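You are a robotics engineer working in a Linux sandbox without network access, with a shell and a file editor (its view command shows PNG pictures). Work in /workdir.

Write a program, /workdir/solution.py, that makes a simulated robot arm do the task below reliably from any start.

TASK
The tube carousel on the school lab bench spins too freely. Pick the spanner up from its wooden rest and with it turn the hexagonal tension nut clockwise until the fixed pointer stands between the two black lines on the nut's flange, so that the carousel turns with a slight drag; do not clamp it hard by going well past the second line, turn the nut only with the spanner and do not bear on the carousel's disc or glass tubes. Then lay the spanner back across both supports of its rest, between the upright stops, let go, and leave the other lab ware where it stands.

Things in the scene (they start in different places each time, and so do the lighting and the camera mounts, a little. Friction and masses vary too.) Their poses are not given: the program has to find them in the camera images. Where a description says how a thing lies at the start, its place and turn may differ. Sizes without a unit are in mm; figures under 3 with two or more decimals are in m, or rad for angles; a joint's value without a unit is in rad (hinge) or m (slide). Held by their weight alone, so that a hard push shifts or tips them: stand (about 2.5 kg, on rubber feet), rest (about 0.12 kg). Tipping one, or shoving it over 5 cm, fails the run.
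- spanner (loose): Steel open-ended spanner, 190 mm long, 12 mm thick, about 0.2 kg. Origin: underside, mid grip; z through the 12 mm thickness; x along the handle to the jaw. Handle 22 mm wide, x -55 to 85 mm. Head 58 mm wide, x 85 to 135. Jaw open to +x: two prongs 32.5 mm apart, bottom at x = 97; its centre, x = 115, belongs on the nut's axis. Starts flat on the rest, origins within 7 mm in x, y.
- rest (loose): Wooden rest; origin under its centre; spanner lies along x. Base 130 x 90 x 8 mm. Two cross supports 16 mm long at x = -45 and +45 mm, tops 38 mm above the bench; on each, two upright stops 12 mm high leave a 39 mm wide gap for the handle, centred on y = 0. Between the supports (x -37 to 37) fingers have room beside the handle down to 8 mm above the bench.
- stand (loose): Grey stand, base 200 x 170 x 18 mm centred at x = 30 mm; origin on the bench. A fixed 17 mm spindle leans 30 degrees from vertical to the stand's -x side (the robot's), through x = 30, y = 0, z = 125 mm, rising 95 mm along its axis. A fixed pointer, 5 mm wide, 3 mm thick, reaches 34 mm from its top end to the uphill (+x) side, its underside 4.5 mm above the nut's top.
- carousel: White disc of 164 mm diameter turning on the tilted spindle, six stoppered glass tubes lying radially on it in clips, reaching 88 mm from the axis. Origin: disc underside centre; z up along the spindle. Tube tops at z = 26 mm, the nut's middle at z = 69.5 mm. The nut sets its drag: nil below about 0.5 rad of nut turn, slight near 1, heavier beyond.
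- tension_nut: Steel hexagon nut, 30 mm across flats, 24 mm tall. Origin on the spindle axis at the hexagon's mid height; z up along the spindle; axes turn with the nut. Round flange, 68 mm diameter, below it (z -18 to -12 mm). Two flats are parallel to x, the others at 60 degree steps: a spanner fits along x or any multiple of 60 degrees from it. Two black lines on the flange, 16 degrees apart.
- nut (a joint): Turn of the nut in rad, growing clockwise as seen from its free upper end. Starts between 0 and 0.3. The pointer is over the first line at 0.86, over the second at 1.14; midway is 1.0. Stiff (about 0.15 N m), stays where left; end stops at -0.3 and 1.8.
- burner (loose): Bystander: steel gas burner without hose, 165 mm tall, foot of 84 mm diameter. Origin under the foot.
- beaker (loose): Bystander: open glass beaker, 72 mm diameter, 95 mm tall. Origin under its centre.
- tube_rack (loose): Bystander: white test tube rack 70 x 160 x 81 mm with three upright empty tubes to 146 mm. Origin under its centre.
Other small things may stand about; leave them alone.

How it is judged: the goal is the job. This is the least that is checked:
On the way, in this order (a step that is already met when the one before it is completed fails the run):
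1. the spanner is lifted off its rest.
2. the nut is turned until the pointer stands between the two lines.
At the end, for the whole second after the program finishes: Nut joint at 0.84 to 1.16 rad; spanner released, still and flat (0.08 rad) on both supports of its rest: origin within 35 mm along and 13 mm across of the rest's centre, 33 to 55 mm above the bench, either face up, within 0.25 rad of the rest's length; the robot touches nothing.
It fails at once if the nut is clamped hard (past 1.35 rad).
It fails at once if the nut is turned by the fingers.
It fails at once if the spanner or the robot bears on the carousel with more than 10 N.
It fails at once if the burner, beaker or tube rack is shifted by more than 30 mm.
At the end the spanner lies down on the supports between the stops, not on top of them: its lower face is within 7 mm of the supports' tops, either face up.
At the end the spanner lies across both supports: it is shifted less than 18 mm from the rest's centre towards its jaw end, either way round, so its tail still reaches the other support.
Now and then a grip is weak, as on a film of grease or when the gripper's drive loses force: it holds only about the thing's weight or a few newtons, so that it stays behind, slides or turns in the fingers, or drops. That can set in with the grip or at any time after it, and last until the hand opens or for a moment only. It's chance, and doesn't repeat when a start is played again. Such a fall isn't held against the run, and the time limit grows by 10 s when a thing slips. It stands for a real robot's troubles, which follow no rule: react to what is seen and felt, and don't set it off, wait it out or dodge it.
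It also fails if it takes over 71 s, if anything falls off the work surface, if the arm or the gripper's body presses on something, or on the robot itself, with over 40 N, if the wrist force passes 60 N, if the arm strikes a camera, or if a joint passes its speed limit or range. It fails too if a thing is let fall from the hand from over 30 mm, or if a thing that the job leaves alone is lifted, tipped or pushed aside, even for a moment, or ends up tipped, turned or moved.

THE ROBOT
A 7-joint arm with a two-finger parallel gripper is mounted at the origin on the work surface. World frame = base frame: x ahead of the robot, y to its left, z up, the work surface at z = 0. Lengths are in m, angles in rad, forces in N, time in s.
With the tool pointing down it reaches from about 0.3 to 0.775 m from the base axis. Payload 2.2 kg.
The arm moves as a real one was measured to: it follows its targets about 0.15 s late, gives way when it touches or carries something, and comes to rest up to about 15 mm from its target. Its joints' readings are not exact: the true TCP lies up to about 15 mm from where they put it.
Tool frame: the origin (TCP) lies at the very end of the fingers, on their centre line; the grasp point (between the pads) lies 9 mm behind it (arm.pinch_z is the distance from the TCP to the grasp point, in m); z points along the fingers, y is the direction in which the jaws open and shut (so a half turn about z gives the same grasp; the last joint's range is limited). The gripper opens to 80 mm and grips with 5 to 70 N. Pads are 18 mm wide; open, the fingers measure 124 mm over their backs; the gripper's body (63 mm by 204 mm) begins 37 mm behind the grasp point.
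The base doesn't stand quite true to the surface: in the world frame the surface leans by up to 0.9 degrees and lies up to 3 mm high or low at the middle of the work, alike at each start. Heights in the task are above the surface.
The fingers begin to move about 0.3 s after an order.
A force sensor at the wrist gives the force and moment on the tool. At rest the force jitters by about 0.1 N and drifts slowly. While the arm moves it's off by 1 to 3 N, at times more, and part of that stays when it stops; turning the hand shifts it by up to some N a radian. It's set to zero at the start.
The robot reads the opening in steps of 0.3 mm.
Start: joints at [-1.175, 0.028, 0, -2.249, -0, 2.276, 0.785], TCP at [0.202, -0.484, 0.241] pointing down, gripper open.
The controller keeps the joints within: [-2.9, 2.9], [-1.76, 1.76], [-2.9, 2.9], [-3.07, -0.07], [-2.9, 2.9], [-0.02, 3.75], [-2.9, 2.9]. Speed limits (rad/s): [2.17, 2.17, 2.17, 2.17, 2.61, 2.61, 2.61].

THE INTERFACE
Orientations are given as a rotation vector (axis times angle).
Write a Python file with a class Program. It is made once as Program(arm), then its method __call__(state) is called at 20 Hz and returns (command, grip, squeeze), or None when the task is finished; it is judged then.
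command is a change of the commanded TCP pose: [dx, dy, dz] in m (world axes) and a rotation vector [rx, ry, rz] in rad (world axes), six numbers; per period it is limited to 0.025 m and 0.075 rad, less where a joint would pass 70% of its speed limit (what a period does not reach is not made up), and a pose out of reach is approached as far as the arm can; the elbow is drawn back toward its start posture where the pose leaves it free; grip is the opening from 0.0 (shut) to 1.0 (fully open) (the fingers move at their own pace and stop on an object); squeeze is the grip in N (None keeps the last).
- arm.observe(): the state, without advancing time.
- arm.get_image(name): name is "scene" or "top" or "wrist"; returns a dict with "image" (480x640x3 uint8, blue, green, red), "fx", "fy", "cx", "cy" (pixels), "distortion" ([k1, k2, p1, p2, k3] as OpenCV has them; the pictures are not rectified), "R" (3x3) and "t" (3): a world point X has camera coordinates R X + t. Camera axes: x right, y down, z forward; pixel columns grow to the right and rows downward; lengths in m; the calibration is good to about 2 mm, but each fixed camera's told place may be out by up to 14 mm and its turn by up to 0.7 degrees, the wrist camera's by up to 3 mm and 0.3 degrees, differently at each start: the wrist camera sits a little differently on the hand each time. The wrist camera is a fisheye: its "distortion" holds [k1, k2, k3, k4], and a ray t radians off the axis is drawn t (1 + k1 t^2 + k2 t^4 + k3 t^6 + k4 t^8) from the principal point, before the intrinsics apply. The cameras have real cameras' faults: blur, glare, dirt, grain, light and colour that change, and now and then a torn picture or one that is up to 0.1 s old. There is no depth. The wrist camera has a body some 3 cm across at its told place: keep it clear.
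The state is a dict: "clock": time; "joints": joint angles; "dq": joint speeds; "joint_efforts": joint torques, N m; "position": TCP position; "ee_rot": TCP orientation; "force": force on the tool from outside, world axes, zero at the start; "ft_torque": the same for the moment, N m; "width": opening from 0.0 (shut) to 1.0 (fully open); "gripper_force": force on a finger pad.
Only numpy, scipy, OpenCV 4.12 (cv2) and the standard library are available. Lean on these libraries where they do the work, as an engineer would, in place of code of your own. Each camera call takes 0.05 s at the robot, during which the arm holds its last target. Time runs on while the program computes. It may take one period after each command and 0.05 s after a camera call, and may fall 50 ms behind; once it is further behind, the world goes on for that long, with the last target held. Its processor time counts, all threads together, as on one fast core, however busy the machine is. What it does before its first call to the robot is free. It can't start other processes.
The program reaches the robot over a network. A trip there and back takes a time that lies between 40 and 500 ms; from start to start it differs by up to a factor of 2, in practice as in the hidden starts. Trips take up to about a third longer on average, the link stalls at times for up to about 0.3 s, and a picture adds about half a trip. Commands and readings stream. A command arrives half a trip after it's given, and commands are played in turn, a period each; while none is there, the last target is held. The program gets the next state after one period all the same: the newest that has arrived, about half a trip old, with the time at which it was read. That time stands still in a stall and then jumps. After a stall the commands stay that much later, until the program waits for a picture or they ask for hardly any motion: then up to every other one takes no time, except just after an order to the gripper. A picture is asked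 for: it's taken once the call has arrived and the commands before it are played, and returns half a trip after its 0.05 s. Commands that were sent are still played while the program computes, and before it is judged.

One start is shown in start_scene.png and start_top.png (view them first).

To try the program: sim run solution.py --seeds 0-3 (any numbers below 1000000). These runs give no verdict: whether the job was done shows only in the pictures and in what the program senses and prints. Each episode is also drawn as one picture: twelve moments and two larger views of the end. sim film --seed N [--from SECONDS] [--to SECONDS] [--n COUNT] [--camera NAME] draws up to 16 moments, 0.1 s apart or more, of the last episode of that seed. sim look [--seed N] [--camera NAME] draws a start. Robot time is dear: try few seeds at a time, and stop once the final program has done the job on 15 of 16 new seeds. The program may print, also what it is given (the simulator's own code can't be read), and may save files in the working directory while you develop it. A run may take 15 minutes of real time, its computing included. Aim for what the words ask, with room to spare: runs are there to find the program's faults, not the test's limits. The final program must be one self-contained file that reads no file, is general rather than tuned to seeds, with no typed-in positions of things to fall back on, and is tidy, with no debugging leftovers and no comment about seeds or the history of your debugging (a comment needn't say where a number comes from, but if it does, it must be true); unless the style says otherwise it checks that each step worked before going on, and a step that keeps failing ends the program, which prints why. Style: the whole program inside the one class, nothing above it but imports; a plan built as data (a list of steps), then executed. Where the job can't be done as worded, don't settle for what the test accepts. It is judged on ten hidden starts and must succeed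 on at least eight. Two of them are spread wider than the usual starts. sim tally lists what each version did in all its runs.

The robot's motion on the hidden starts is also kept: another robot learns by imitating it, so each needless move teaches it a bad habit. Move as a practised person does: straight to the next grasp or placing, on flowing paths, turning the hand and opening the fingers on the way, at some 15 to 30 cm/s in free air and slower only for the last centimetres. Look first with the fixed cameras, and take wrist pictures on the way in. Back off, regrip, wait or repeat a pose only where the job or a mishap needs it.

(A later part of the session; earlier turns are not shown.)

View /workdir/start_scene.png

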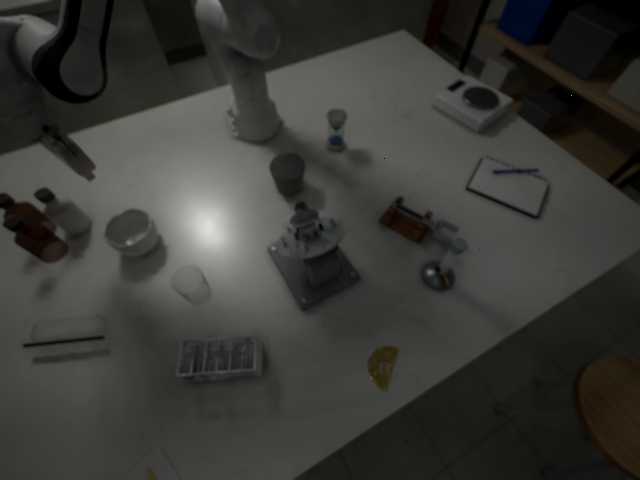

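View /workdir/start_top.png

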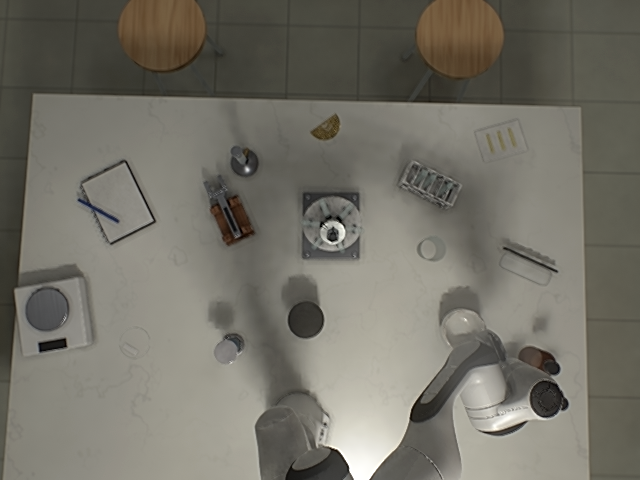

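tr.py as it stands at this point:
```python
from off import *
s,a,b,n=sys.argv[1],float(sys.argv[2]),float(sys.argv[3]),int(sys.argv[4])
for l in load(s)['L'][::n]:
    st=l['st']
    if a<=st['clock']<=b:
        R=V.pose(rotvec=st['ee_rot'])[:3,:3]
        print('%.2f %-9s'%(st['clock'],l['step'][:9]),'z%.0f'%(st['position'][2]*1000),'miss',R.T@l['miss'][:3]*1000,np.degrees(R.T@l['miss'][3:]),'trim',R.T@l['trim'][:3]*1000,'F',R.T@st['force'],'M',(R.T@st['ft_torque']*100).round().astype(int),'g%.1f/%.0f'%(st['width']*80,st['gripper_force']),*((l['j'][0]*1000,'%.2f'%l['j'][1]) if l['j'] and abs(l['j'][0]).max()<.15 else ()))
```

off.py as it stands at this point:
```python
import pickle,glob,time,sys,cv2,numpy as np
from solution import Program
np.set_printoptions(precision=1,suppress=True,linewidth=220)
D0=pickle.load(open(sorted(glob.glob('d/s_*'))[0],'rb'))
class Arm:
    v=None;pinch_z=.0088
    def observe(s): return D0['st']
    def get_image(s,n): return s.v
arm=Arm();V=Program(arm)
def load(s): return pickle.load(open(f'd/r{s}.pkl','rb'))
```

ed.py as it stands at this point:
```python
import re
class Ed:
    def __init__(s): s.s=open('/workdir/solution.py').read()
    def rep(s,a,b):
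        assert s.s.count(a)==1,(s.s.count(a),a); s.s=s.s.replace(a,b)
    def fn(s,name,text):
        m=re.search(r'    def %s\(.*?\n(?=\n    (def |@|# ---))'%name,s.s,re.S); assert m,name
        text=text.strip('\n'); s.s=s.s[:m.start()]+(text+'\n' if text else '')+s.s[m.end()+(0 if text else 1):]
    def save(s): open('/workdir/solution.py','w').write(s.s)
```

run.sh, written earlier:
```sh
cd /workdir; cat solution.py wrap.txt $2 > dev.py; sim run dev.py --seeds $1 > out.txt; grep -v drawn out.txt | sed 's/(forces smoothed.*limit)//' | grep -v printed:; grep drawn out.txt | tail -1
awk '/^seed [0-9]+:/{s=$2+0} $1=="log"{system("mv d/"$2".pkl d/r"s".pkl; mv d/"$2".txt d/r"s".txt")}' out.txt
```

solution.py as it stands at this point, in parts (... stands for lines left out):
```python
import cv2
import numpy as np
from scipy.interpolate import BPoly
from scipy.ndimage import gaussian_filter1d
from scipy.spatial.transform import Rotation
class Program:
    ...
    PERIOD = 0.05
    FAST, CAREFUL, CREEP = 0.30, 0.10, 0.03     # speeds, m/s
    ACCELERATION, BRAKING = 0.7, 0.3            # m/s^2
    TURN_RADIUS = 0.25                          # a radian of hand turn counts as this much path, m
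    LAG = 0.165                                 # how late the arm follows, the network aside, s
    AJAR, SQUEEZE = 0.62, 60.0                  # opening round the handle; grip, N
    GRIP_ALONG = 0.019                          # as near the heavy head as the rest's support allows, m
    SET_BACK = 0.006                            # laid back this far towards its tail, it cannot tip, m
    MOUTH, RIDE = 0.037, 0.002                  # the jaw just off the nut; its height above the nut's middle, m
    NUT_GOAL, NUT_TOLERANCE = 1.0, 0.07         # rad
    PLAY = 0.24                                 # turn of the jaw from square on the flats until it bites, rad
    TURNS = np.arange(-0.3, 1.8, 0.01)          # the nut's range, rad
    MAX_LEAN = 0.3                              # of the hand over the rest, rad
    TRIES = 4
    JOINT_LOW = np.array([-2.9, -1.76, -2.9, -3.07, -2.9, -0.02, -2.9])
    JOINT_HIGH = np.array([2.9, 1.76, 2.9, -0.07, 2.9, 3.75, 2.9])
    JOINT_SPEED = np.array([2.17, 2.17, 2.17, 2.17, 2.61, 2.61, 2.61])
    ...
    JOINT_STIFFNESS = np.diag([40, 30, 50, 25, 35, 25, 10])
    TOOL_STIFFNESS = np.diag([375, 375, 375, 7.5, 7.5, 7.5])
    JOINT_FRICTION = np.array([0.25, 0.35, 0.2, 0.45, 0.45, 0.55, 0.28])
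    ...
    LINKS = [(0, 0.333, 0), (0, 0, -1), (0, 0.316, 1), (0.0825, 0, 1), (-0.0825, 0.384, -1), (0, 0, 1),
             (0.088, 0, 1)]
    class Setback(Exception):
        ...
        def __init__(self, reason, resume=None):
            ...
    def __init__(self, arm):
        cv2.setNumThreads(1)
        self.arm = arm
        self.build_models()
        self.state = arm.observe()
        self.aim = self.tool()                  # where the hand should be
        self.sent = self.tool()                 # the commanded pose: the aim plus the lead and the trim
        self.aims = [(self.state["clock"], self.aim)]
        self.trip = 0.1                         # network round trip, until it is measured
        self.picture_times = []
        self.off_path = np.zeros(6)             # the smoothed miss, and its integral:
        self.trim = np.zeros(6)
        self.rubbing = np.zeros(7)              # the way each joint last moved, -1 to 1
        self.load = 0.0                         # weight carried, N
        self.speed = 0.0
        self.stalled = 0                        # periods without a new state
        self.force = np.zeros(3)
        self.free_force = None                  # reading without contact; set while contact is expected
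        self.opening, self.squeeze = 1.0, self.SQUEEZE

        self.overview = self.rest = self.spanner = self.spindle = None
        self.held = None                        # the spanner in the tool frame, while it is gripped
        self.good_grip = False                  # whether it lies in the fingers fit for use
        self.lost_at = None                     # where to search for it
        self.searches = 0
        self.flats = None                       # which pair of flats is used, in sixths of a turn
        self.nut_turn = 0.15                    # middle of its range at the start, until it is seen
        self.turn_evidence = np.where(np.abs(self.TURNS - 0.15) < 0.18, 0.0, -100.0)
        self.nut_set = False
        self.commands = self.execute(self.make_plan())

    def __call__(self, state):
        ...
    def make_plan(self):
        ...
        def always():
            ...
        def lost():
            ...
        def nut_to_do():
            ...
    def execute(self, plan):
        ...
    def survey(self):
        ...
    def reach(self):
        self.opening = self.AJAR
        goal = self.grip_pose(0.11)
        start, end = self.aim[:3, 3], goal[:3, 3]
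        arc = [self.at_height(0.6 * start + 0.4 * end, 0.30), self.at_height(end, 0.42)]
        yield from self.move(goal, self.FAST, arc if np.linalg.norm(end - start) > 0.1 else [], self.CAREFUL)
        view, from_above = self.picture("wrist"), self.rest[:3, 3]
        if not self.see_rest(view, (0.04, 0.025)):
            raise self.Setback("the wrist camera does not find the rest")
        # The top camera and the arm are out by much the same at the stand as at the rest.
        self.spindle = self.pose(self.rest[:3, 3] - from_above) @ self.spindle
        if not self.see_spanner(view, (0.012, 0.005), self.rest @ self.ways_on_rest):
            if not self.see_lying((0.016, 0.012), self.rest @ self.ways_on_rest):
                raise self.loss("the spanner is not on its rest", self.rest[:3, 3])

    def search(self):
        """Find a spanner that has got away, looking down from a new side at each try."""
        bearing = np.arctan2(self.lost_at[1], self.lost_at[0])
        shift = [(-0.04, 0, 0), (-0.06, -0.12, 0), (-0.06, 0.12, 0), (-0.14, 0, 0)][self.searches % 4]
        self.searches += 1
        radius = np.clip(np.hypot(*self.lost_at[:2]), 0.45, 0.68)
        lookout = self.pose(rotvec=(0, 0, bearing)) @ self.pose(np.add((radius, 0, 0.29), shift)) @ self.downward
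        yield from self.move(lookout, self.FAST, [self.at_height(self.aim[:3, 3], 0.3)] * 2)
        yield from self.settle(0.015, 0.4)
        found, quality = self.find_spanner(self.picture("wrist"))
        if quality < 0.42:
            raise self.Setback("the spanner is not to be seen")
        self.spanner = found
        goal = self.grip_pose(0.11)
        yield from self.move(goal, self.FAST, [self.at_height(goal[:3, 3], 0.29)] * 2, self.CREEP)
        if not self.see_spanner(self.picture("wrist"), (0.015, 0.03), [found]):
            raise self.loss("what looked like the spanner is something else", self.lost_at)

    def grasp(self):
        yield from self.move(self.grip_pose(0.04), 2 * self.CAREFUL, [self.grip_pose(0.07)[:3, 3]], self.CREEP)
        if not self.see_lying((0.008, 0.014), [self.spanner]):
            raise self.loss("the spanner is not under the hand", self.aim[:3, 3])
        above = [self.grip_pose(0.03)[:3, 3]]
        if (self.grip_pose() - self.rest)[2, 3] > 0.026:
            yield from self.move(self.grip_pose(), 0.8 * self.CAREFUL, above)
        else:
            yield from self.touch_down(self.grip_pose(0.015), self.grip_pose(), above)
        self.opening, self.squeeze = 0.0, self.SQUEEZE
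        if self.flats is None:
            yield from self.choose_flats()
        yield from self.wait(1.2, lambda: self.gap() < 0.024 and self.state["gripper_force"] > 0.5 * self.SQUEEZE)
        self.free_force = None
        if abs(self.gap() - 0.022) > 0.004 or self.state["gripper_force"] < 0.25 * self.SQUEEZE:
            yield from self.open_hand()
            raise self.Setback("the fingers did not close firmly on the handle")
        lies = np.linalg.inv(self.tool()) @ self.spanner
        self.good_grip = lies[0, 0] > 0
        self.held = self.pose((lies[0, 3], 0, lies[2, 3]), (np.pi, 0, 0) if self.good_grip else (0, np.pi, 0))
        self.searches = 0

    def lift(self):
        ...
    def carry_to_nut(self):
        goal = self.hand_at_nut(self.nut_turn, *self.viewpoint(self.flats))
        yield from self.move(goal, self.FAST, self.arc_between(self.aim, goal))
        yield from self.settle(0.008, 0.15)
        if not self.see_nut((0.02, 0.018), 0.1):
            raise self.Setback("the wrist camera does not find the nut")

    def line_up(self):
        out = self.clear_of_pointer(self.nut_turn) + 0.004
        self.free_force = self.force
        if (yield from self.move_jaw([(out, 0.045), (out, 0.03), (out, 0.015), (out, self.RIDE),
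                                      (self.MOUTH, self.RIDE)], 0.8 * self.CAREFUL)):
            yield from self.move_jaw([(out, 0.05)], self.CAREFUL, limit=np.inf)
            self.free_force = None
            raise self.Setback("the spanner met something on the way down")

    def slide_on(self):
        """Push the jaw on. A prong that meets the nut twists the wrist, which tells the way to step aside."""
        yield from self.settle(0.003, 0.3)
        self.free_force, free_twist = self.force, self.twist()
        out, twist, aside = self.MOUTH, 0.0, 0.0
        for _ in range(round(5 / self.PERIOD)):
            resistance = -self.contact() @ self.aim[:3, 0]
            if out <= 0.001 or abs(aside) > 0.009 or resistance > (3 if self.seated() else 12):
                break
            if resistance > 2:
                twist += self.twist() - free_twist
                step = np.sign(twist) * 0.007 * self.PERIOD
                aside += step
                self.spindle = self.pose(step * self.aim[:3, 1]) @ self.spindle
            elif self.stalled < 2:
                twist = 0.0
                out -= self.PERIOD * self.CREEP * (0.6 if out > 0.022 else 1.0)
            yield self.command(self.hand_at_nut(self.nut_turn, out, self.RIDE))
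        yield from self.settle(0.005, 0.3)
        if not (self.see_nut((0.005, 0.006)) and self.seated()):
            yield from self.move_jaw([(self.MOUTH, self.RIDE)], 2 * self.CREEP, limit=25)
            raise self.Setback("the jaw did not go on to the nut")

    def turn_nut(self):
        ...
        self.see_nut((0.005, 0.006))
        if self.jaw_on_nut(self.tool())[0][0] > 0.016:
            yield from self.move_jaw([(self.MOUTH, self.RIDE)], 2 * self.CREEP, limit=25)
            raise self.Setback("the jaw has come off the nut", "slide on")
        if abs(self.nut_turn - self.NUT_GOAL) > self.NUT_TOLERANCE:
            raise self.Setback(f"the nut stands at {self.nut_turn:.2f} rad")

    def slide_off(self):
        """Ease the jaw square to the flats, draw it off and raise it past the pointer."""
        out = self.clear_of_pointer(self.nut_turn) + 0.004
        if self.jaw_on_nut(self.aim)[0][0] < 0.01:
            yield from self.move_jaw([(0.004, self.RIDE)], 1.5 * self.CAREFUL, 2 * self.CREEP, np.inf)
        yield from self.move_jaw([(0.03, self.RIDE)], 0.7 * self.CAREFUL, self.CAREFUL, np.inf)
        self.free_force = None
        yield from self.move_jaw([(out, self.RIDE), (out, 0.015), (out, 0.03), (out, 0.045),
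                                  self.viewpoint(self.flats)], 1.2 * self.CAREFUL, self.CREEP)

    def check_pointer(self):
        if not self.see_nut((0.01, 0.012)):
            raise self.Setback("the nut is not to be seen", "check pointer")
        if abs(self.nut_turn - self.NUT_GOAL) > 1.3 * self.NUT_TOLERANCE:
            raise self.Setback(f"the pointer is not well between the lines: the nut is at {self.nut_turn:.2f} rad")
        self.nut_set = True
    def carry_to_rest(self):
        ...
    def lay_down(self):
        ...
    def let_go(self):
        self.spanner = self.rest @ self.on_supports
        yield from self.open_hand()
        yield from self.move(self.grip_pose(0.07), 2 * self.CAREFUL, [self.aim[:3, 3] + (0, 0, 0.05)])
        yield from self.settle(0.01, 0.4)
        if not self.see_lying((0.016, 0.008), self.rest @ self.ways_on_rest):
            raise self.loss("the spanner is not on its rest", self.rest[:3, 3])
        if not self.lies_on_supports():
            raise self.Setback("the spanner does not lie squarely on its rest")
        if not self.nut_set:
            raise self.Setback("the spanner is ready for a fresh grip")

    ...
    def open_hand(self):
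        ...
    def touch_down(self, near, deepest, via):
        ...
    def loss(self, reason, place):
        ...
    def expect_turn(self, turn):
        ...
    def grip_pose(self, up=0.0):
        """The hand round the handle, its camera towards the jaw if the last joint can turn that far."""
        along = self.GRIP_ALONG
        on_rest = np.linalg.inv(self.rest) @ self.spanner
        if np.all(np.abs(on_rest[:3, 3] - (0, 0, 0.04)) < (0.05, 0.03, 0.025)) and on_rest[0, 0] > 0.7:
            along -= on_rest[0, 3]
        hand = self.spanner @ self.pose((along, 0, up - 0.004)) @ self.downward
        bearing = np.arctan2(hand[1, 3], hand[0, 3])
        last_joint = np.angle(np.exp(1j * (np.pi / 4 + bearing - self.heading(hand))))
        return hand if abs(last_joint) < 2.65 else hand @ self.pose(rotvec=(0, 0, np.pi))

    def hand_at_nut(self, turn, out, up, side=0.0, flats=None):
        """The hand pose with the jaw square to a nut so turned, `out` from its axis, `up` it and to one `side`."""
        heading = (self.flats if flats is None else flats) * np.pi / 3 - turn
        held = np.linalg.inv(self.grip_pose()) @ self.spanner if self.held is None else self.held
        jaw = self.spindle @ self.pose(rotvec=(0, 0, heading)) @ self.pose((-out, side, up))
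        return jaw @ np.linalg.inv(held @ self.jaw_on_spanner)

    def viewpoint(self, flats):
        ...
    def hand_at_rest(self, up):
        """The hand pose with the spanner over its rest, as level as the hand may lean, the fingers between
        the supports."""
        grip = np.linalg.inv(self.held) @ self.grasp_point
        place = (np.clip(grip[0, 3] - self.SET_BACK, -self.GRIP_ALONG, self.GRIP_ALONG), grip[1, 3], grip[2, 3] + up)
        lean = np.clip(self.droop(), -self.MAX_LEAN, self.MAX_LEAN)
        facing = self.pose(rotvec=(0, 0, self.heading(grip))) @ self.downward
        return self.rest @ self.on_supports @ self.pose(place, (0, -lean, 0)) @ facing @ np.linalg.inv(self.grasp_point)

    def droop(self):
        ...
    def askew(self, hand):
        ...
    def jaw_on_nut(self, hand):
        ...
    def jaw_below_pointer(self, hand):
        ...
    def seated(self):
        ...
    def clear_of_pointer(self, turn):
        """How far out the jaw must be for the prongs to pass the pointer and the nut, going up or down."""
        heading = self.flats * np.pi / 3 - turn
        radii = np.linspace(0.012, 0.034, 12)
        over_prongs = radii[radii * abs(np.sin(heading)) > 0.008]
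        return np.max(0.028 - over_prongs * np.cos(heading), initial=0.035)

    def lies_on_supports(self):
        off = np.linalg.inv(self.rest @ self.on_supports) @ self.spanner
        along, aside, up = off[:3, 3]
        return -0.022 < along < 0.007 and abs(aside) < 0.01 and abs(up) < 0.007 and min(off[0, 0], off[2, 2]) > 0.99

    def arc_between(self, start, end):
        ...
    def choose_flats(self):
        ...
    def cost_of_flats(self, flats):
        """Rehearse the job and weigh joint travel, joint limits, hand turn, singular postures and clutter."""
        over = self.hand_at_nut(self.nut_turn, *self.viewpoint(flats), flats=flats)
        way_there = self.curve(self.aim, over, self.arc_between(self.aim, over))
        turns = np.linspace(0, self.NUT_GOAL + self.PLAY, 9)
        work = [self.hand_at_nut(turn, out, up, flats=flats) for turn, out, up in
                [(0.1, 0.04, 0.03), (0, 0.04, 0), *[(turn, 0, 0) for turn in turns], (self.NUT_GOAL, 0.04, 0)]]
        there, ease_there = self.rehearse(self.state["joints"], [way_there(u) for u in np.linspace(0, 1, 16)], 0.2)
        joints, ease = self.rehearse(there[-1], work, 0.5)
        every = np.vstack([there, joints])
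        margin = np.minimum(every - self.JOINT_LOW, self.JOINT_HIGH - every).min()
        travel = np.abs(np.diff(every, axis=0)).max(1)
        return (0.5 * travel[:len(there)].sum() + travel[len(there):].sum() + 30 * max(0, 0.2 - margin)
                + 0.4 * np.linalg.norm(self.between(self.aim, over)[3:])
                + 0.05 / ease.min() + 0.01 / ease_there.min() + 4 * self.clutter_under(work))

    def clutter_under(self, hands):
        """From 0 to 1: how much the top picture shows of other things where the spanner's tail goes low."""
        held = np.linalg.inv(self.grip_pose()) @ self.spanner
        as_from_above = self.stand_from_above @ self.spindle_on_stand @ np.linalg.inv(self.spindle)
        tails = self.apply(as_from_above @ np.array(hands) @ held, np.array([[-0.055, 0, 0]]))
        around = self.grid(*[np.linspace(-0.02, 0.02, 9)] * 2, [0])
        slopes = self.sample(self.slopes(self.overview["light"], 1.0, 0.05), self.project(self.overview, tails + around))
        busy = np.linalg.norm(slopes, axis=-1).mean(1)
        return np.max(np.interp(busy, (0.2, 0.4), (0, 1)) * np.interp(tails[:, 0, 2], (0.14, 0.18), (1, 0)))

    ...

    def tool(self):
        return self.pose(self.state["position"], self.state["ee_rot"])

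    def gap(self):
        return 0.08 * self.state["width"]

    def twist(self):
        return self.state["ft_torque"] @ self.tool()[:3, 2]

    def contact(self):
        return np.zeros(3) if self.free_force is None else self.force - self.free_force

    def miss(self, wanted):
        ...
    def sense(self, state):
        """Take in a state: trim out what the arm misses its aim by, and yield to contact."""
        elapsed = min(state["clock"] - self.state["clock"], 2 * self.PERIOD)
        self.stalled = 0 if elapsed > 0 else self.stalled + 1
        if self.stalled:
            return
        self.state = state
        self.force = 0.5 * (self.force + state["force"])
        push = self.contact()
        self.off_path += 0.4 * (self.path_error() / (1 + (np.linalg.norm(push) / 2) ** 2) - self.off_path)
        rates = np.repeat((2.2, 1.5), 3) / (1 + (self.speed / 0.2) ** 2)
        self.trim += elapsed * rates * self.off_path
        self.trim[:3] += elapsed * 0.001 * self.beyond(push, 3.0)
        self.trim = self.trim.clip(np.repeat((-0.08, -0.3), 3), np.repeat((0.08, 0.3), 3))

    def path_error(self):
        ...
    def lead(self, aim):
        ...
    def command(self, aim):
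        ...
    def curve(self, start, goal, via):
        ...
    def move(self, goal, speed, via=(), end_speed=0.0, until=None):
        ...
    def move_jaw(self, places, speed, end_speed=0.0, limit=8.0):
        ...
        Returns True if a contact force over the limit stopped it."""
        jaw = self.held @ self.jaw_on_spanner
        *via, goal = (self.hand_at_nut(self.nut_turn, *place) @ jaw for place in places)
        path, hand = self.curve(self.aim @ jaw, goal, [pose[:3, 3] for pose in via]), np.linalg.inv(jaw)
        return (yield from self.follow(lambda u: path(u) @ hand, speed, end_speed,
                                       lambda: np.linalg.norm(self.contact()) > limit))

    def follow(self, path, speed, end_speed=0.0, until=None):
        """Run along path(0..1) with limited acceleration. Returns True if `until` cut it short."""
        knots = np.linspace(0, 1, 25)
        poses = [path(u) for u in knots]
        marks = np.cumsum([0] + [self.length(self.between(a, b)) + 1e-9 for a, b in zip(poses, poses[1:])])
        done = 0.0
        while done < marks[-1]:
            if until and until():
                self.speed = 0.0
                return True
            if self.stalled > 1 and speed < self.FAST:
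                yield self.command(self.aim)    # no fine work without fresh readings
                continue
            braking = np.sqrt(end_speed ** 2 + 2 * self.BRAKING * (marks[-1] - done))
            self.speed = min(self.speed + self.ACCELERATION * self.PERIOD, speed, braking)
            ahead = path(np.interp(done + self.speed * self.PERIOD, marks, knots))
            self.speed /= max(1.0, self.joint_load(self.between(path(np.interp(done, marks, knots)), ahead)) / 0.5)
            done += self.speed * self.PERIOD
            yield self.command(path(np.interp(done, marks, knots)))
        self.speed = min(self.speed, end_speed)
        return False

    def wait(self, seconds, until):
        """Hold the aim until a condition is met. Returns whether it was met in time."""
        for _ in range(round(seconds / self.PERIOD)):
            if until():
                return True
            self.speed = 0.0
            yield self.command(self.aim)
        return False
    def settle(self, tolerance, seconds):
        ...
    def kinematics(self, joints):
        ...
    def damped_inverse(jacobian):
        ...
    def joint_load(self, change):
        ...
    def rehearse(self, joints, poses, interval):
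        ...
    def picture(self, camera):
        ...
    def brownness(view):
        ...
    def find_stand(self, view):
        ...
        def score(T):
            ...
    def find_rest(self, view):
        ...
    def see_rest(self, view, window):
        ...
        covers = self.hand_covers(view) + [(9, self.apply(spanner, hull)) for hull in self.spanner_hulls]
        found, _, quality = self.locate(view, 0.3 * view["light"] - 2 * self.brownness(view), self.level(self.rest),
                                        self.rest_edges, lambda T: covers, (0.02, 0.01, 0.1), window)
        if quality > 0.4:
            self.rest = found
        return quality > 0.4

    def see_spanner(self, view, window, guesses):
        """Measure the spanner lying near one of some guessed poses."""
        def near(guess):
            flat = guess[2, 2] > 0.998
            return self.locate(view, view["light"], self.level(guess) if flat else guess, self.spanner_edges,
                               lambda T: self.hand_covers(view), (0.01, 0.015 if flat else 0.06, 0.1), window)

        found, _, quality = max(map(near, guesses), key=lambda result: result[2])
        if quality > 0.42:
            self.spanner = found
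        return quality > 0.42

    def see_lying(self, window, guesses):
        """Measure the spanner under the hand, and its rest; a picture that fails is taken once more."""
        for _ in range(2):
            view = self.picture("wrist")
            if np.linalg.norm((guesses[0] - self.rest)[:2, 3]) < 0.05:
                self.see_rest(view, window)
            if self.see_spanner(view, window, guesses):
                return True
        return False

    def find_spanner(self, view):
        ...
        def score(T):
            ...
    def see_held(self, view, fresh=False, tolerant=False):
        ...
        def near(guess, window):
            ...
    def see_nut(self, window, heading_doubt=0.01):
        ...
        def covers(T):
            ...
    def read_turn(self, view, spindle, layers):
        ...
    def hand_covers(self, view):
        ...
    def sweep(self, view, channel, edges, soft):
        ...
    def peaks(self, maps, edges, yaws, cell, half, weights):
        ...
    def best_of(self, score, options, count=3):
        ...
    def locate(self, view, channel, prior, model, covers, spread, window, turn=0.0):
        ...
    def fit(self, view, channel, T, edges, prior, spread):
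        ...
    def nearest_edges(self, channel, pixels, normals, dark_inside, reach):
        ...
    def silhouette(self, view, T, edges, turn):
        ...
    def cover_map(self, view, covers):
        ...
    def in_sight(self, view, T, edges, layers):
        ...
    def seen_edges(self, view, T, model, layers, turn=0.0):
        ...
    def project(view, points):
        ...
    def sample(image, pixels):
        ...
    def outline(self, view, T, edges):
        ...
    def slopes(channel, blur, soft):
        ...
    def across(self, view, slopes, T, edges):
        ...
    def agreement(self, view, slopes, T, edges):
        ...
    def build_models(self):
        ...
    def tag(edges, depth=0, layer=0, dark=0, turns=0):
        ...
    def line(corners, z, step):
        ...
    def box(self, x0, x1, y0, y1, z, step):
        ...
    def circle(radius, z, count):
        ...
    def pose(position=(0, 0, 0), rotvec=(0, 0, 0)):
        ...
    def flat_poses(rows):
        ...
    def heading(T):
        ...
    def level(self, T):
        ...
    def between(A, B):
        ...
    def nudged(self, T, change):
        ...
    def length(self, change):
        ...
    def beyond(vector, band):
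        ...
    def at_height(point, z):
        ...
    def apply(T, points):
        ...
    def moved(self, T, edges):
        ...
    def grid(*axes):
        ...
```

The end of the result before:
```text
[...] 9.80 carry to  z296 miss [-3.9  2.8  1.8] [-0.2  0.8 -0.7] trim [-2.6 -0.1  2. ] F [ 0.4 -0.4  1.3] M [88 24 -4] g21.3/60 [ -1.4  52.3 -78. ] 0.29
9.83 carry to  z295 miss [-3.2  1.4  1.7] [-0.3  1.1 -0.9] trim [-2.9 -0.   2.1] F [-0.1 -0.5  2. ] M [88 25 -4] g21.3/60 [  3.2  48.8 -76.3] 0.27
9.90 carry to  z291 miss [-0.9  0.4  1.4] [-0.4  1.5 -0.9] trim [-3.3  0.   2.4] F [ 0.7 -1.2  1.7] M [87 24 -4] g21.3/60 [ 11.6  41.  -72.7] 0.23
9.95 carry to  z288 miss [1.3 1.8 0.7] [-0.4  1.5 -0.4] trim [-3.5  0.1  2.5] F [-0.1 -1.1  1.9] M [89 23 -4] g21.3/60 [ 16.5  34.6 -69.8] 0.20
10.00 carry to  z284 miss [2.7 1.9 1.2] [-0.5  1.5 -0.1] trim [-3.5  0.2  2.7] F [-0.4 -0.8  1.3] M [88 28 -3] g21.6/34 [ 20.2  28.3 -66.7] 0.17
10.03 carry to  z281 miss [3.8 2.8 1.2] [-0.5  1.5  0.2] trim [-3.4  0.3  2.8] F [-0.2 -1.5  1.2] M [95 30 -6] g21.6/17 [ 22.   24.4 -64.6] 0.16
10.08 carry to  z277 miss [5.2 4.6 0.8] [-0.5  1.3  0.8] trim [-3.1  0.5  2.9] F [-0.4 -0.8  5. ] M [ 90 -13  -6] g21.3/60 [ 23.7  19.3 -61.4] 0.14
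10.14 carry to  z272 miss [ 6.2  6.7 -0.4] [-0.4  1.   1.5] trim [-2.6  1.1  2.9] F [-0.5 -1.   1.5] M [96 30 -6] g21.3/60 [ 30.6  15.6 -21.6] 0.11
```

```bash
cd /workdir; grep NUT d/r6.txt; python3 tr.py 6 8.6 14.5 3; python3 - <<'E'
from off import *
from scipy.optimize import least_squares
D=pickle.load(open('d/m_497_261.pkl','rb'));p={t:v for t,v,s in D['pics']}
o=least_squares(lambda x:np.r_[V.project(p['r0'],x)-(526,249),V.project(p['n0'],x)-(83,204)],[.3,0,.1]);print(o.x*1000,o.fun)
E
```

```text
 9.90    NUT [-3.8  0.3  6.4] [-0.5 -0.6 -0.6] q0.65 turn 0.232 injaw [  7.5   3.8 -44.6] 0.121
14.04    NUT [ 3.8 -3.8  0.5] [-0.  -0.3 -0.1] q0.65 turn 0.229 injaw [-1.2 -1.2 -2.3] 0.247
16.75    NUT [-0.6  0.7  0.1] [ 0.2 -0.2 -0.3] q0.59 turn 1.009 injaw [-1.3  0.2 -2. ] 1.244
18.77    NUT [ 0.6  0.2 -1.1] [-0.2  0.9 -0.1] q0.58 turn 1.009 injaw [ 10.7   3.3 -55.2] 0.989
8.73 carry to  z291 miss [6.5 4.7 8.7] [-0.4 -0.4 -0.5] trim [-0.7 -1.7 -1.7] F [-0.6 -0.2  0.3] M [ 46 -62  -1] g21.3/60 [ -85.9  -26.  -125.8] 0.44
8.88 carry to  z281 miss [6.2 8.1 5.1] [-0.3 -0.5  0. ] trim [ 0.7 -0.4 -0.1] F [-1.1 -1.3  1. ] M [ 60 -64  -1] g21.3/60 [ -71.9  -15.  -118.1] 0.37
9.03 carry to  z273 miss [2.6 7.1 3.7] [-0.3 -0.5  0.2] trim [1.7 1.3 1. ] F [-0.8 -0.2  0.8] M [ 62 -65  -1] g21.3/60 [ -59.3   -3.6 -111.7] 0.31
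9.18 carry to  z266 miss [0.4 2.7 2.6] [ 0.1 -0.6  0.6] trim [1.9 2.5 1.8] F [-0.7  0.4  0.5] M [ 62 -58   0] g21.3/60 [ -47.1    7.7 -104.8] 0.26
9.32 carry to  z254 miss [-0.1  0.9  1. ] [ 0.4 -0.2  0.6] trim [1.8 3.1 2.3] F [0.  0.4 1.6] M [ 66 -57   0] g21.3/60 [-29.9  13.2 -95.3] 0.21
9.48 carry to  z234 miss [0.6 0.6 1.8] [0.5 0.7 0.2] trim [1.7 3.5 2.8] F [-1.1 -1.   1.4] M [ 71 -69  -1] g21.3/60 [ -6.5  11.7 -80.7] 0.17
9.63 carry to  z215 miss [1.1 0.9 0.3] [0.1 0.9 0.5] trim [1.8 3.8 3.2] F [-1.7 -0.7  1.5] M [ 76 -66  -1] g21.3/60 [  6.3   5.6 -64.4] 0.15
10.01 line up   z196 miss [-0.4 -1.4 -4.8] [-0.2  0.2  1. ] trim [1.9 4.  2.8] F [-0.9 -0.9  1.3] M [ 75 -61   0] g21.3/60 [  8.    5.  -41.2] 0.12
10.16 line up   z197 miss [-1.2 -2.9 -4.1] [-0.   0.1  1. ] trim [1.8 3.6 2. ] F [-0.3 -0.7  1. ] M [ 76 -57   0] g21.3/60 [  8.4   6.4 -41.8] 0.12
10.30 line up   z196 miss [-0.8 -4.8 -2.4] [0.2 0.1 0.7] trim [1.6 3.  1.3] F [-0.3 -0.3  1.3] M [ 72 -52  -1] g21.3/60 [ 14.    7.  -42.9] 0.13
10.47 line up   z190 miss [ 2.  -5.6  0.6] [0.4 0.3 0.5] trim [1.7 1.7 1. ] F [-0.9 -0.7  0.6] M [ 73 -68  -1] g21.3/60 [ 28.8   4.8 -42.2] 0.14
10.62 line up   z179 miss [ 1.1 -2.2  2. ] [-0.  -0.2  0.6] trim [1.9 1.  1.1] F [-1.7 -0.2  0.9] M [ 72 -68   0] g21.3/60 [ 35.5  -0.3 -35.6] 0.15
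10.76 line up   z169 miss [-0.6  2.2  1.2] [-0.7 -0.5  0.9] trim [2.  0.7 1.3] F [-1.9 -0.9  1.3] M [ 75 -71   0] g21.3/60 [ 36.1  -5.1 -28.5] 0.16
10.92 slide on  z163 miss [-3.3  3.9 -0.8] [-0.7 -1.2  0.2] trim [1.7 1.3 1.5] F [-0.8 -0.6  0.3] M [ 70 -68   0] g21.3/60 [ 33.9  -6.1 -23.4] 0.18
11.07 slide on  z153 miss [-4.5  5.   3.6] [-0.8 -1.2  0.7] trim [0.8 2.3 2.1] F [-1.  -1.4  0.8] M [ 74 -72  -1] g21.3/60 [ 33.7  -6.1 -12.8] 0.21
11.22 slide on  z145 miss [-3.1  3.8  0.1] [-0.7 -0.8  0.7] trim [-0.1  3.5  2.9] F [-0.6 -0.5  1.8] M [ 75 -69   1] g21.3/60 [33.9 -4.3 -2.6] 0.22
11.37 slide on  z144 miss [-1.6  0.6 -1.9] [-0.3 -0.5  0.6] trim [-0.8  4.3  2.9] F [-1.1 -0.8  1.5] M [ 71 -70   1] g21.3/60 [35.4 -1.  -0.4] 0.22
11.52 slide on  z145 miss [ 1.4 -1.7 -1.5] [ 0.  -0.4  0.4] trim [-1.1  4.3  2.5] F [-1.  -0.6  1. ] M [ 72 -73   0] g21.3/60 [36.7  1.5 -0.8] 0.22
11.67 slide on  z146 miss [ 2.6 -2.4 -1.9] [ 0.2 -0.4  0.5] trim [-0.7  3.8  2. ] F [-1.1 -0.3  1.1] M [ 72 -71   0] g21.3/60 [35.3  2.1 -0.4] 0.22
11.81 slide on  z146 miss [ 2.3 -3.2 -2.8] [ 0.4 -0.3  0.2] trim [-0.   3.2  1.4] F [-1.1 -0.4  0.8] M [ 73 -70   0] g21.3/60 [32.4  3.1  0.6] 0.23
11.97 slide on  z147 miss [ 1.6 -4.3 -4.1] [ 0.5 -0.1 -0.2] trim [0.5 2.2 0.5] F [-4.2 -1.8  0.5] M [  94 -128  -18] g21.3/60 [29.   4.5  2. ] 0.24
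12.12 slide on  z147 miss [ 4.4 -4.5 -4.6] [ 0.4  0.2 -0.1] trim [ 0.8  1.6 -0. ] F [-4.8 -2.1 -0.1] M [ 104 -132  -21] g21.3/60 [28.8  5.7  2.6] 0.23
12.22 slide on  z147 miss [ 5.9 -4.5 -5. ] [ 0.3  0.4 -0. ] trim [ 0.8  1.3 -0.4] F [-6.  -1.7 -0.4] M [  95 -152  -20] g21.3/60 [28.7  6.6  3.1] 0.23
12.42 slide on  z148 miss [ 5.8 -5.3 -4.3] [ 0.5  0.7 -0. ] trim [ 0.7  1.1 -0.6] F [-6.2 -0.7  0.3] M [  73 -168  -10] g21.3/60 [28.5  7.2  2.4] 0.23
12.57 slide on  z147 miss [ 5.2 -5.2 -4.1] [ 0.5  0.6 -0.1] trim [ 0.6  0.9 -0.8] F [-5.6 -0.2  1.1] M [  63 -165   -3] g21.3/60 [27.9  6.9  2.2] 0.23
12.71 slide on  z148 miss [ 3.  -4.7 -4. ] [ 0.4  0.5 -0. ] trim [ 0.7  0.6 -1.1] F [-1.5 -1.3  0.9] M [ 73 -70   0] g21.3/60 [25.7  6.6  2.1] 0.23
12.85 slide on  z149 miss [-2.3 -3.4 -3.4] [0.3 0.1 0.3] trim [ 0.7 -0.1 -1.7] F [-1.3  0.4  1.8] M [ 42 -81  20] g21.3/60 [20.4  4.2  1.4] 0.23
13.02 slide on  z150 miss [-1.  -4.2 -1.8] [0.4 0.  0.1] trim [ 0.3 -1.2 -2.5] F [-0.4  1.1  2.2] M [ 35 -65  22] g21.3/60 [21.   4.2 -0.2] 0.23
13.17 slide on  z150 miss [ 3.2 -4.  -1.4] [ 0.4 -0.  -0. ] trim [ 0.3 -1.9 -2.9] F [-1.6  1.8  2.7] M [ 26 -95  28] g21.3/60 [20.7  4.  -0.7] 0.23
13.32 slide on  z151 miss [ 4.5 -4.1 -0.7] [ 0.4 -0.1 -0.7] trim [ 0.7 -2.5 -3.1] F [-2.6  1.1  1.9] M [ 36 -93  20] g21.3/60 [17.6  4.2 -1.5] 0.24
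13.47 slide on  z154 miss [ 4.  -4.   0.5] [ 0.4 -0.1 -0.9] trim [ 1.2 -3.1 -3.1] F [-2.2  1.1  1.2] M [ 31 -93  23] g21.3/60 [12.4  4.1 -2.6] 0.25
13.61 slide on  z156 miss [ 3.1 -4.   1.1] [ 0.4 -0.1 -0.8] trim [ 1.7 -3.6 -3.1] F [-2.   1.5  1.3] M [ 24 -98  27] g21.3/60 [ 7.4  4.  -3.2] 0.25
13.77 turn      z158 miss [ 1.7 -3.9  1.3] [ 0.3 -0.  -0.8] trim [ 2.1 -4.1 -2.9] F [-2.2  2.3  1. ] M [  11 -102   30] g21.3/60 [-1.2 -1.2 -2.2] 0.25
14.25 turn      z159 miss [-1.3  0.3  0.5] [ 0.4  0.5 -0.5] trim [ 2.1 -4.3 -2.8] F [-2.3  2.9  1.4] M [ -1 -96  35] g21.3/60 [-1.1 -1.2 -2.3] 0.25
14.40 turn      z159 miss [-1.1  0.7  0.4] [ 0.3  0.5 -0.2] trim [ 2.  -4.3 -2.8] F [-1.9  0.7  1.1] M [ 39 -84  10] g21.3/60 [-1.1 -0.7 -2.4] 0.26
[293.8 -23.2  88.5] [-0.  -1.4 -1.   0.6]
```

```bash
cd /workdir; python3 - <<'E'
from ed import Ed
e=Ed()
e.fn('see_spanner','''
    def see_spanner(self, view, window, guesses):
        """Measure the spanner lying near one of some guessed poses."""
        def near(guess):
            tilt, depth = 0.06, window[1]
            if guess[2, 2] > 0.998:
                guess, tilt = self.level(guess), 0.015
                if self.lies_on_supports(guess, 0.015):
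                    guess[2, 3], depth = (self.rest @ self.on_supports)[2, 3], 0.0
            return self.locate(view, view["light"], guess, self.spanner_edges, lambda T: self.hand_covers(view),
                               (0.01, tilt, 0.1), (window[0], depth))

        found, _, quality = max(map(near, guesses), key=lambda result: result[2])
        if quality > 0.42:
            self.spanner = found
        return quality > 0.42
''')
e.fn('lies_on_supports','''
    def lies_on_supports(self, spanner, slack=0.0):
        off = np.linalg.inv(self.rest @ self.on_supports) @ spanner
        return (np.all(np.abs(off[:3, 3] + (0.008, 0, 0)) < np.add((0.014, 0.01, 0.008), slack))
                and min(off[0, 0], off[2, 2]) > 0.985)
''')
e.rep("self.lies_on_supports():","self.lies_on_supports(self.spanner):")
e.rep("np.sign(twist) * 0.007","np.sign(twist) * 0.005")
e.fn('follow','''
    def follow(self, path, speed, end_speed=0.0, until=None):
        """Run along path(0..1) with limited acceleration. Returns True if `until` cut it short."""
        knots = np.linspace(0, 1, 25)
        poses = [path(u) for u in knots]
        marks = np.cumsum([0] + [self.length(self.between(a, b)) + 1e-9 for a, b in zip(poses, poses[1:])])
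        done, stopping = 0.0, False
        while done < marks[-1]:
            stopping = stopping or (until is not None and until())
            if stopping and self.speed <= self.CAREFUL:
                end_speed = 0.0
                break
            if self.stalled > 1 and speed < self.FAST:
                yield self.command(self.aim)    # no fine work without fresh readings
                continue
            left = marks[-1] - done
            self.speed = min(self.speed + (-1 if stopping else 1) * self.ACCELERATION * self.PERIOD, speed,
                             np.sqrt(end_speed ** 2 + 2 * self.BRAKING * left), max(end_speed, 0.02) + 3 * left)
            ahead = path(np.interp(done + self.speed * self.PERIOD, marks, knots))
            self.speed /= max(1.0, self.joint_load(self.between(path(np.interp(done, marks, knots)), ahead)) / 0.5)
            done += self.speed * self.PERIOD
            yield self.command(path(np.interp(done, marks, knots)))
        self.speed = min(self.speed, end_speed)
        return stopping
''')
e.rep('''        yield from self.move(goal, self.FAST, self.arc_between(self.aim, goal))
''','''        if (yield from self.move(goal, self.FAST, self.arc_between(self.aim, goal), until=self.grip_falters)):
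            yield from self.wait(0.3, lambda: not self.grip_falters())
            self.see_held(self.picture("wrist"))
            if self.grip_falters():
                self.good_grip = False
            raise self.Setback("the grip faltered")
''')
e.rep('''    def twist(self):''','''    def grip_falters(self):
        return self.weak_readings > 1

    def twist(self):''')
e.rep('''        self.force = 0.5 * (''','''        self.weak_readings = self.weak_readings + 1 if state["gripper_force"] < 0.6 * self.SQUEEZE else 0
        self.force = 0.5 * (''')
e.rep("        self.force = np.zeros(3)\n","        self.weak_readings = 0                  # states in a row with little force on the pads\n        self.force = np.zeros(3)\n")
e.fn('clear_of_pointer','''
    def clear_of_pointer(self, least):
        """How far out the jaw must be for the prongs to pass the pointer, going up or down."""
        heading = self.flats * np.pi / 3 - self.nut_turn
        radii = np.linspace(0.012, 0.034, 12)
        over_prongs = radii[radii * abs(np.sin(heading)) > 0.008]
        return np.max(0.032 - over_prongs * np.cos(heading), initial=least)
''')
e.rep('''        out = self.clear_of_pointer(self.nut_turn) + 0.004
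        self.free''','''        out = self.clear_of_pointer(self.MOUTH + 0.002)
        self.free''')
e.fn('slide_off','''
    def slide_off(self):
        """Ease the jaw square to the flats, draw it off and raise it past the pointer."""
        out = self.clear_of_pointer(0.02)
        if self.jaw_on_nut(self.aim)[0][0] < 0.01:
            yield from self.move_jaw([(0.004, self.RIDE)], 1.5 * self.CAREFUL, 2 * self.CREEP, np.inf)
            yield from self.move_jaw([(out - 0.012, self.RIDE)], 0.7 * self.CAREFUL, self.CAREFUL, np.inf)
        yield from self.move_jaw([(out, self.RIDE), (out, 0.015), (out, 0.03), (out, 0.045),
                                  self.viewpoint(self.flats)], self.CAREFUL, 2 * self.CREEP, np.inf)
        self.free_force = None
''')
e.rep('''        return np.max(np.interp(busy, (0.2, 0.4), (0, 1)) * np.interp(tails[:, 0, 2], (0.14, 0.18), (1, 0)))''','''        seen = np.interp(busy, (0.2, 0.4), (0, 1)) * np.interp(tails[:, 0, 2], (0.14, 0.18), (1, 0))
        unseen_glass = np.interp(tails[:, 0, 2], (0.1, 0.12), (0.3, 0))
        return np.max(seen + unseen_glass)''')
e.rep("From 0 to 1: how much the top picture shows of other things where the spanner's tail goes low.","The risk, about 0 to 1, that the spanner's tail meets something, judged from the top picture.")
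e.rep("(self.NUT_GOAL, 0.04, 0)]","(self.NUT_GOAL, 0.025, 0)]")
# roll
e.rep('''        along = self.GRIP_ALONG
''','''        along, roll = self.GRIP_ALONG, 0.0
''')
e.rep("            along -= on_rest[0, 3]\n","            along, roll = along - on_rest[0, 3], self.roll\n")
e.rep("self.spanner @ self.pose((along, 0, up - 0.004)) @ self.downward","self.spanner @ self.pose((along, 0, up + 0.006), (roll, 0, 0)) @ self.pose((0, 0, -0.01)) @ self.downward")
e.rep("self.pose(place, (0, -lean, 0))","self.pose(place, (self.roll, -lean, 0))")
e.rep('''        if not self.see_spanner(view, (0.012, 0.005)''','''        self.roll = self.roll_clear_of_carousel()
        if not self.see_spanner(view, (0.012, 0.005)''')
e.rep("        self.searches = 0\n        self.flats","        self.searches = 0\n        self.roll = 0.0                         # of the hand about the handle, at the rest\n        self.flats")
e.rep('''    def hand_at_nut(''','''    def roll_clear_of_carousel(self):
        """The least sideways lean at the rest that keeps the gripper's body away from the carousel's tubes."""
        rim = self.apply(np.linalg.inv(self.rest) @ self.spindle, self.circle(88, -52, 36)[:, :3])
        for roll in 0.05 * np.arange(5) * np.sign(rim[:, 1].mean()):
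            body = self.pose((self.GRIP_ALONG, 0, 0.044), (roll, 0, 0))
            beside = np.abs(self.apply(np.linalg.inv(body), rim)[:, :2]) - (0.032, 0.102)
            if beside.max(1).min() > 0.018:
                break
        return roll

    def hand_at_nut(''')
e.save()
w=open('wrap.txt').read().replace("'trip %.3f'%s.trip","'roll %.2f'%s.roll");open('wrap.txt','w').write(w)
E
cat > inj.txt <<'E'
Logged=Program
class Program(Logged):
    n=0;active=None
    def __call__(s,st):
        r=super().__call__(st)
        if r is None: return r
        if s.stepname==STEP: s.n+=1
        if s.n==AT and s.active is None: s.active=DUR;s.say('INJECT')
        if s.active:
            s.active-=1
            if r[1]>0: s.active=0
            else: return (r[0],OPEN,5.0)
        return r
E
inj(){ (cat inj.txt; echo "STEP,AT,DUR,OPEN=$2") > inj2.txt; bash run.sh $1 inj2.txt; }
bash run.sh 14,6
inj 16,17 "'carry to nut',14,12,0.30"
inj 18,19 "'line up',10,12,0.30"
inj 20,21 "'carry to nut',25,1000,0"
```

```text
seed 14: ran (29.02 s, 0.51 s of it while the program computed)
  peaks : {'wrist_N': 6.27, 'joint_speed': 0.56}
    Step 'turn': the nut stands at 0.88 rad; going on from 'turn'.
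    Step 'turn': the nut stands at 1.07 rad; going on from 'turn'.
    Done: the nut stands at 1.00 rad and the spanner is back on its rest.
    log 58878845 flats 2 roll -0.10 final [-7.  1. -3.] [0.1 0.1 0.1]
seed 6: ran (26.28 s, 0.46 s of it while the program computed)
  peaks : {'wrist_N': 9.4, 'joint_speed': 0.55}
    Done: the nut stands at 1.00 rad and the spanner is back on its rest.
    log 52552235 flats 2 roll -0.00 final [-2.8  0.1  2. ] [ 0.2 -0.4  0.6]
2 run
seed 14 drawn, picture: /workdir/pics/film_35_14.png
seed 16: ran (45.78 s, 1.43 s of it while the program computed)
  peaks : {'wrist_N': 23.37, 'joint_speed': 0.56}
    Step 'carry to nut': the spanner has slipped in the fingers; going on from 'slide off'.
    Step 'carry to rest': the spanner has slipped out of the fingers; going on from 'search'.
    Step 'lift': the spanner has slipped in the fingers; going on from 'slide off'.
    Step 'let go': the spanner is ready for a fresh grip; going on from 'grasp'.
    Done: the nut stands at 1.01 rad and the spanner is back on its rest.
    log 10564408 flats 2 roll -0.00 final [-8.2  0.7  1.8] [ 0.3 -0.4 -0.6]
seed 17: stopped at 22.52 s: the arm or the gripper's body pressed on something with over 40 N (gripper body/arm wrist3 on stand_c5) (22.52 s, 2.1 s of it while the program computed)
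  peaks : {'wrist_N': 41.62, 'joint_speed': 0.52}
    Step 'carry to nut': the grip faltered; going on from 'carry to nut'.
    Step 'carry to rest': the spanner has slipped out of the fingers; going on from 'search'.
    Step 'search': the spanner is not to be seen; going on from 'search'.
    Step 'search': what looked like the spanner is something else; going on from 'search'.
2 run
seed 17 drawn, picture: /workdir/pics/film_37_17.png
seed 18: ran (38.57 s, 1.47 s of it while the program computed)
  peaks : {'wrist_N': 23.7, 'joint_speed': 0.56}
    Step 'slide on': the spanner has slipped out of the fingers; going on from 'search'.
    Step 'search': what looked like the spanner is something else; going on from 'search'.
    Step 'grasp': the fingers did not close firmly on the handle; going on from 'grasp'.
    Step 'grasp': the fingers did not close firmly on the handle; going on from 'grasp'.
    Step 'grasp': the fingers did not close firmly on the handle; going on from 'grasp'.
    Stopped: step 'grasp' keeps failing: the fingers did not close firmly on the handle.
    log 50611400 flats 2 roll -0.00 final [  84.4 -621.1  -48.5] [  -8.3   -6.1 -141.1]
seed 19: ran (48.56 s, 1.69 s of it while the program computed)
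  peaks : {'wrist_N': 7.44, 'joint_speed': 0.55}
    Step 'slide on': the spanner has slipped out of the fingers; going on from 'search'.
    Step 'grasp': the spanner is not under the hand; going on from 'search'.
    Done: the nut stands at 0.98 rad and the spanner is back on its rest.
    log 63486893 flats 2 roll -0.00 final [-7.7  0.9 -0.1] [ 0.  -0.4 -1.8]
2 run
seed 19 drawn, picture: /workdir/pics/film_39_19.png
seed 20: ran (38.52 s, 0.7 s of it while the program computed)
  peaks : {'wrist_N': 20.29, 'joint_speed': 0.56}
    Step 'carry to nut': the spanner has slipped in the fingers; going on from 'slide off'.
    Step 'let go': the spanner is ready for a fresh grip; going on from 'grasp'.
    Step 'turn': the nut stands at 0.92 rad; going on from 'turn'.
    Done: the nut stands at 1.07 rad and the spanner is back on its rest.
    log 6749746 flats 2 roll -0.00 final [-8.1  0.1  1.6] [-0.1  0.2 -0.3]
seed 21: ran (38.82 s, 0.73 s of it while the program computed)
  peaks : {'wrist_N': 5.02, 'joint_speed': 0.53}
    Step 'carry to nut': the spanner has slipped in the fingers; going on from 'slide off'.
    Step 'let go': the spanner is ready for a fresh grip; going on from 'grasp'.
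    Done: the nut stands at 1.04 rad and the spanner is back on its rest.
    log 6782310 flats 3 roll -0.00 final [-14.7   1.3  -1.1] [-0.1 -0.  -1.1]
2 run
seed 21 drawn, picture: /workdir/pics/film_41_21.png
```

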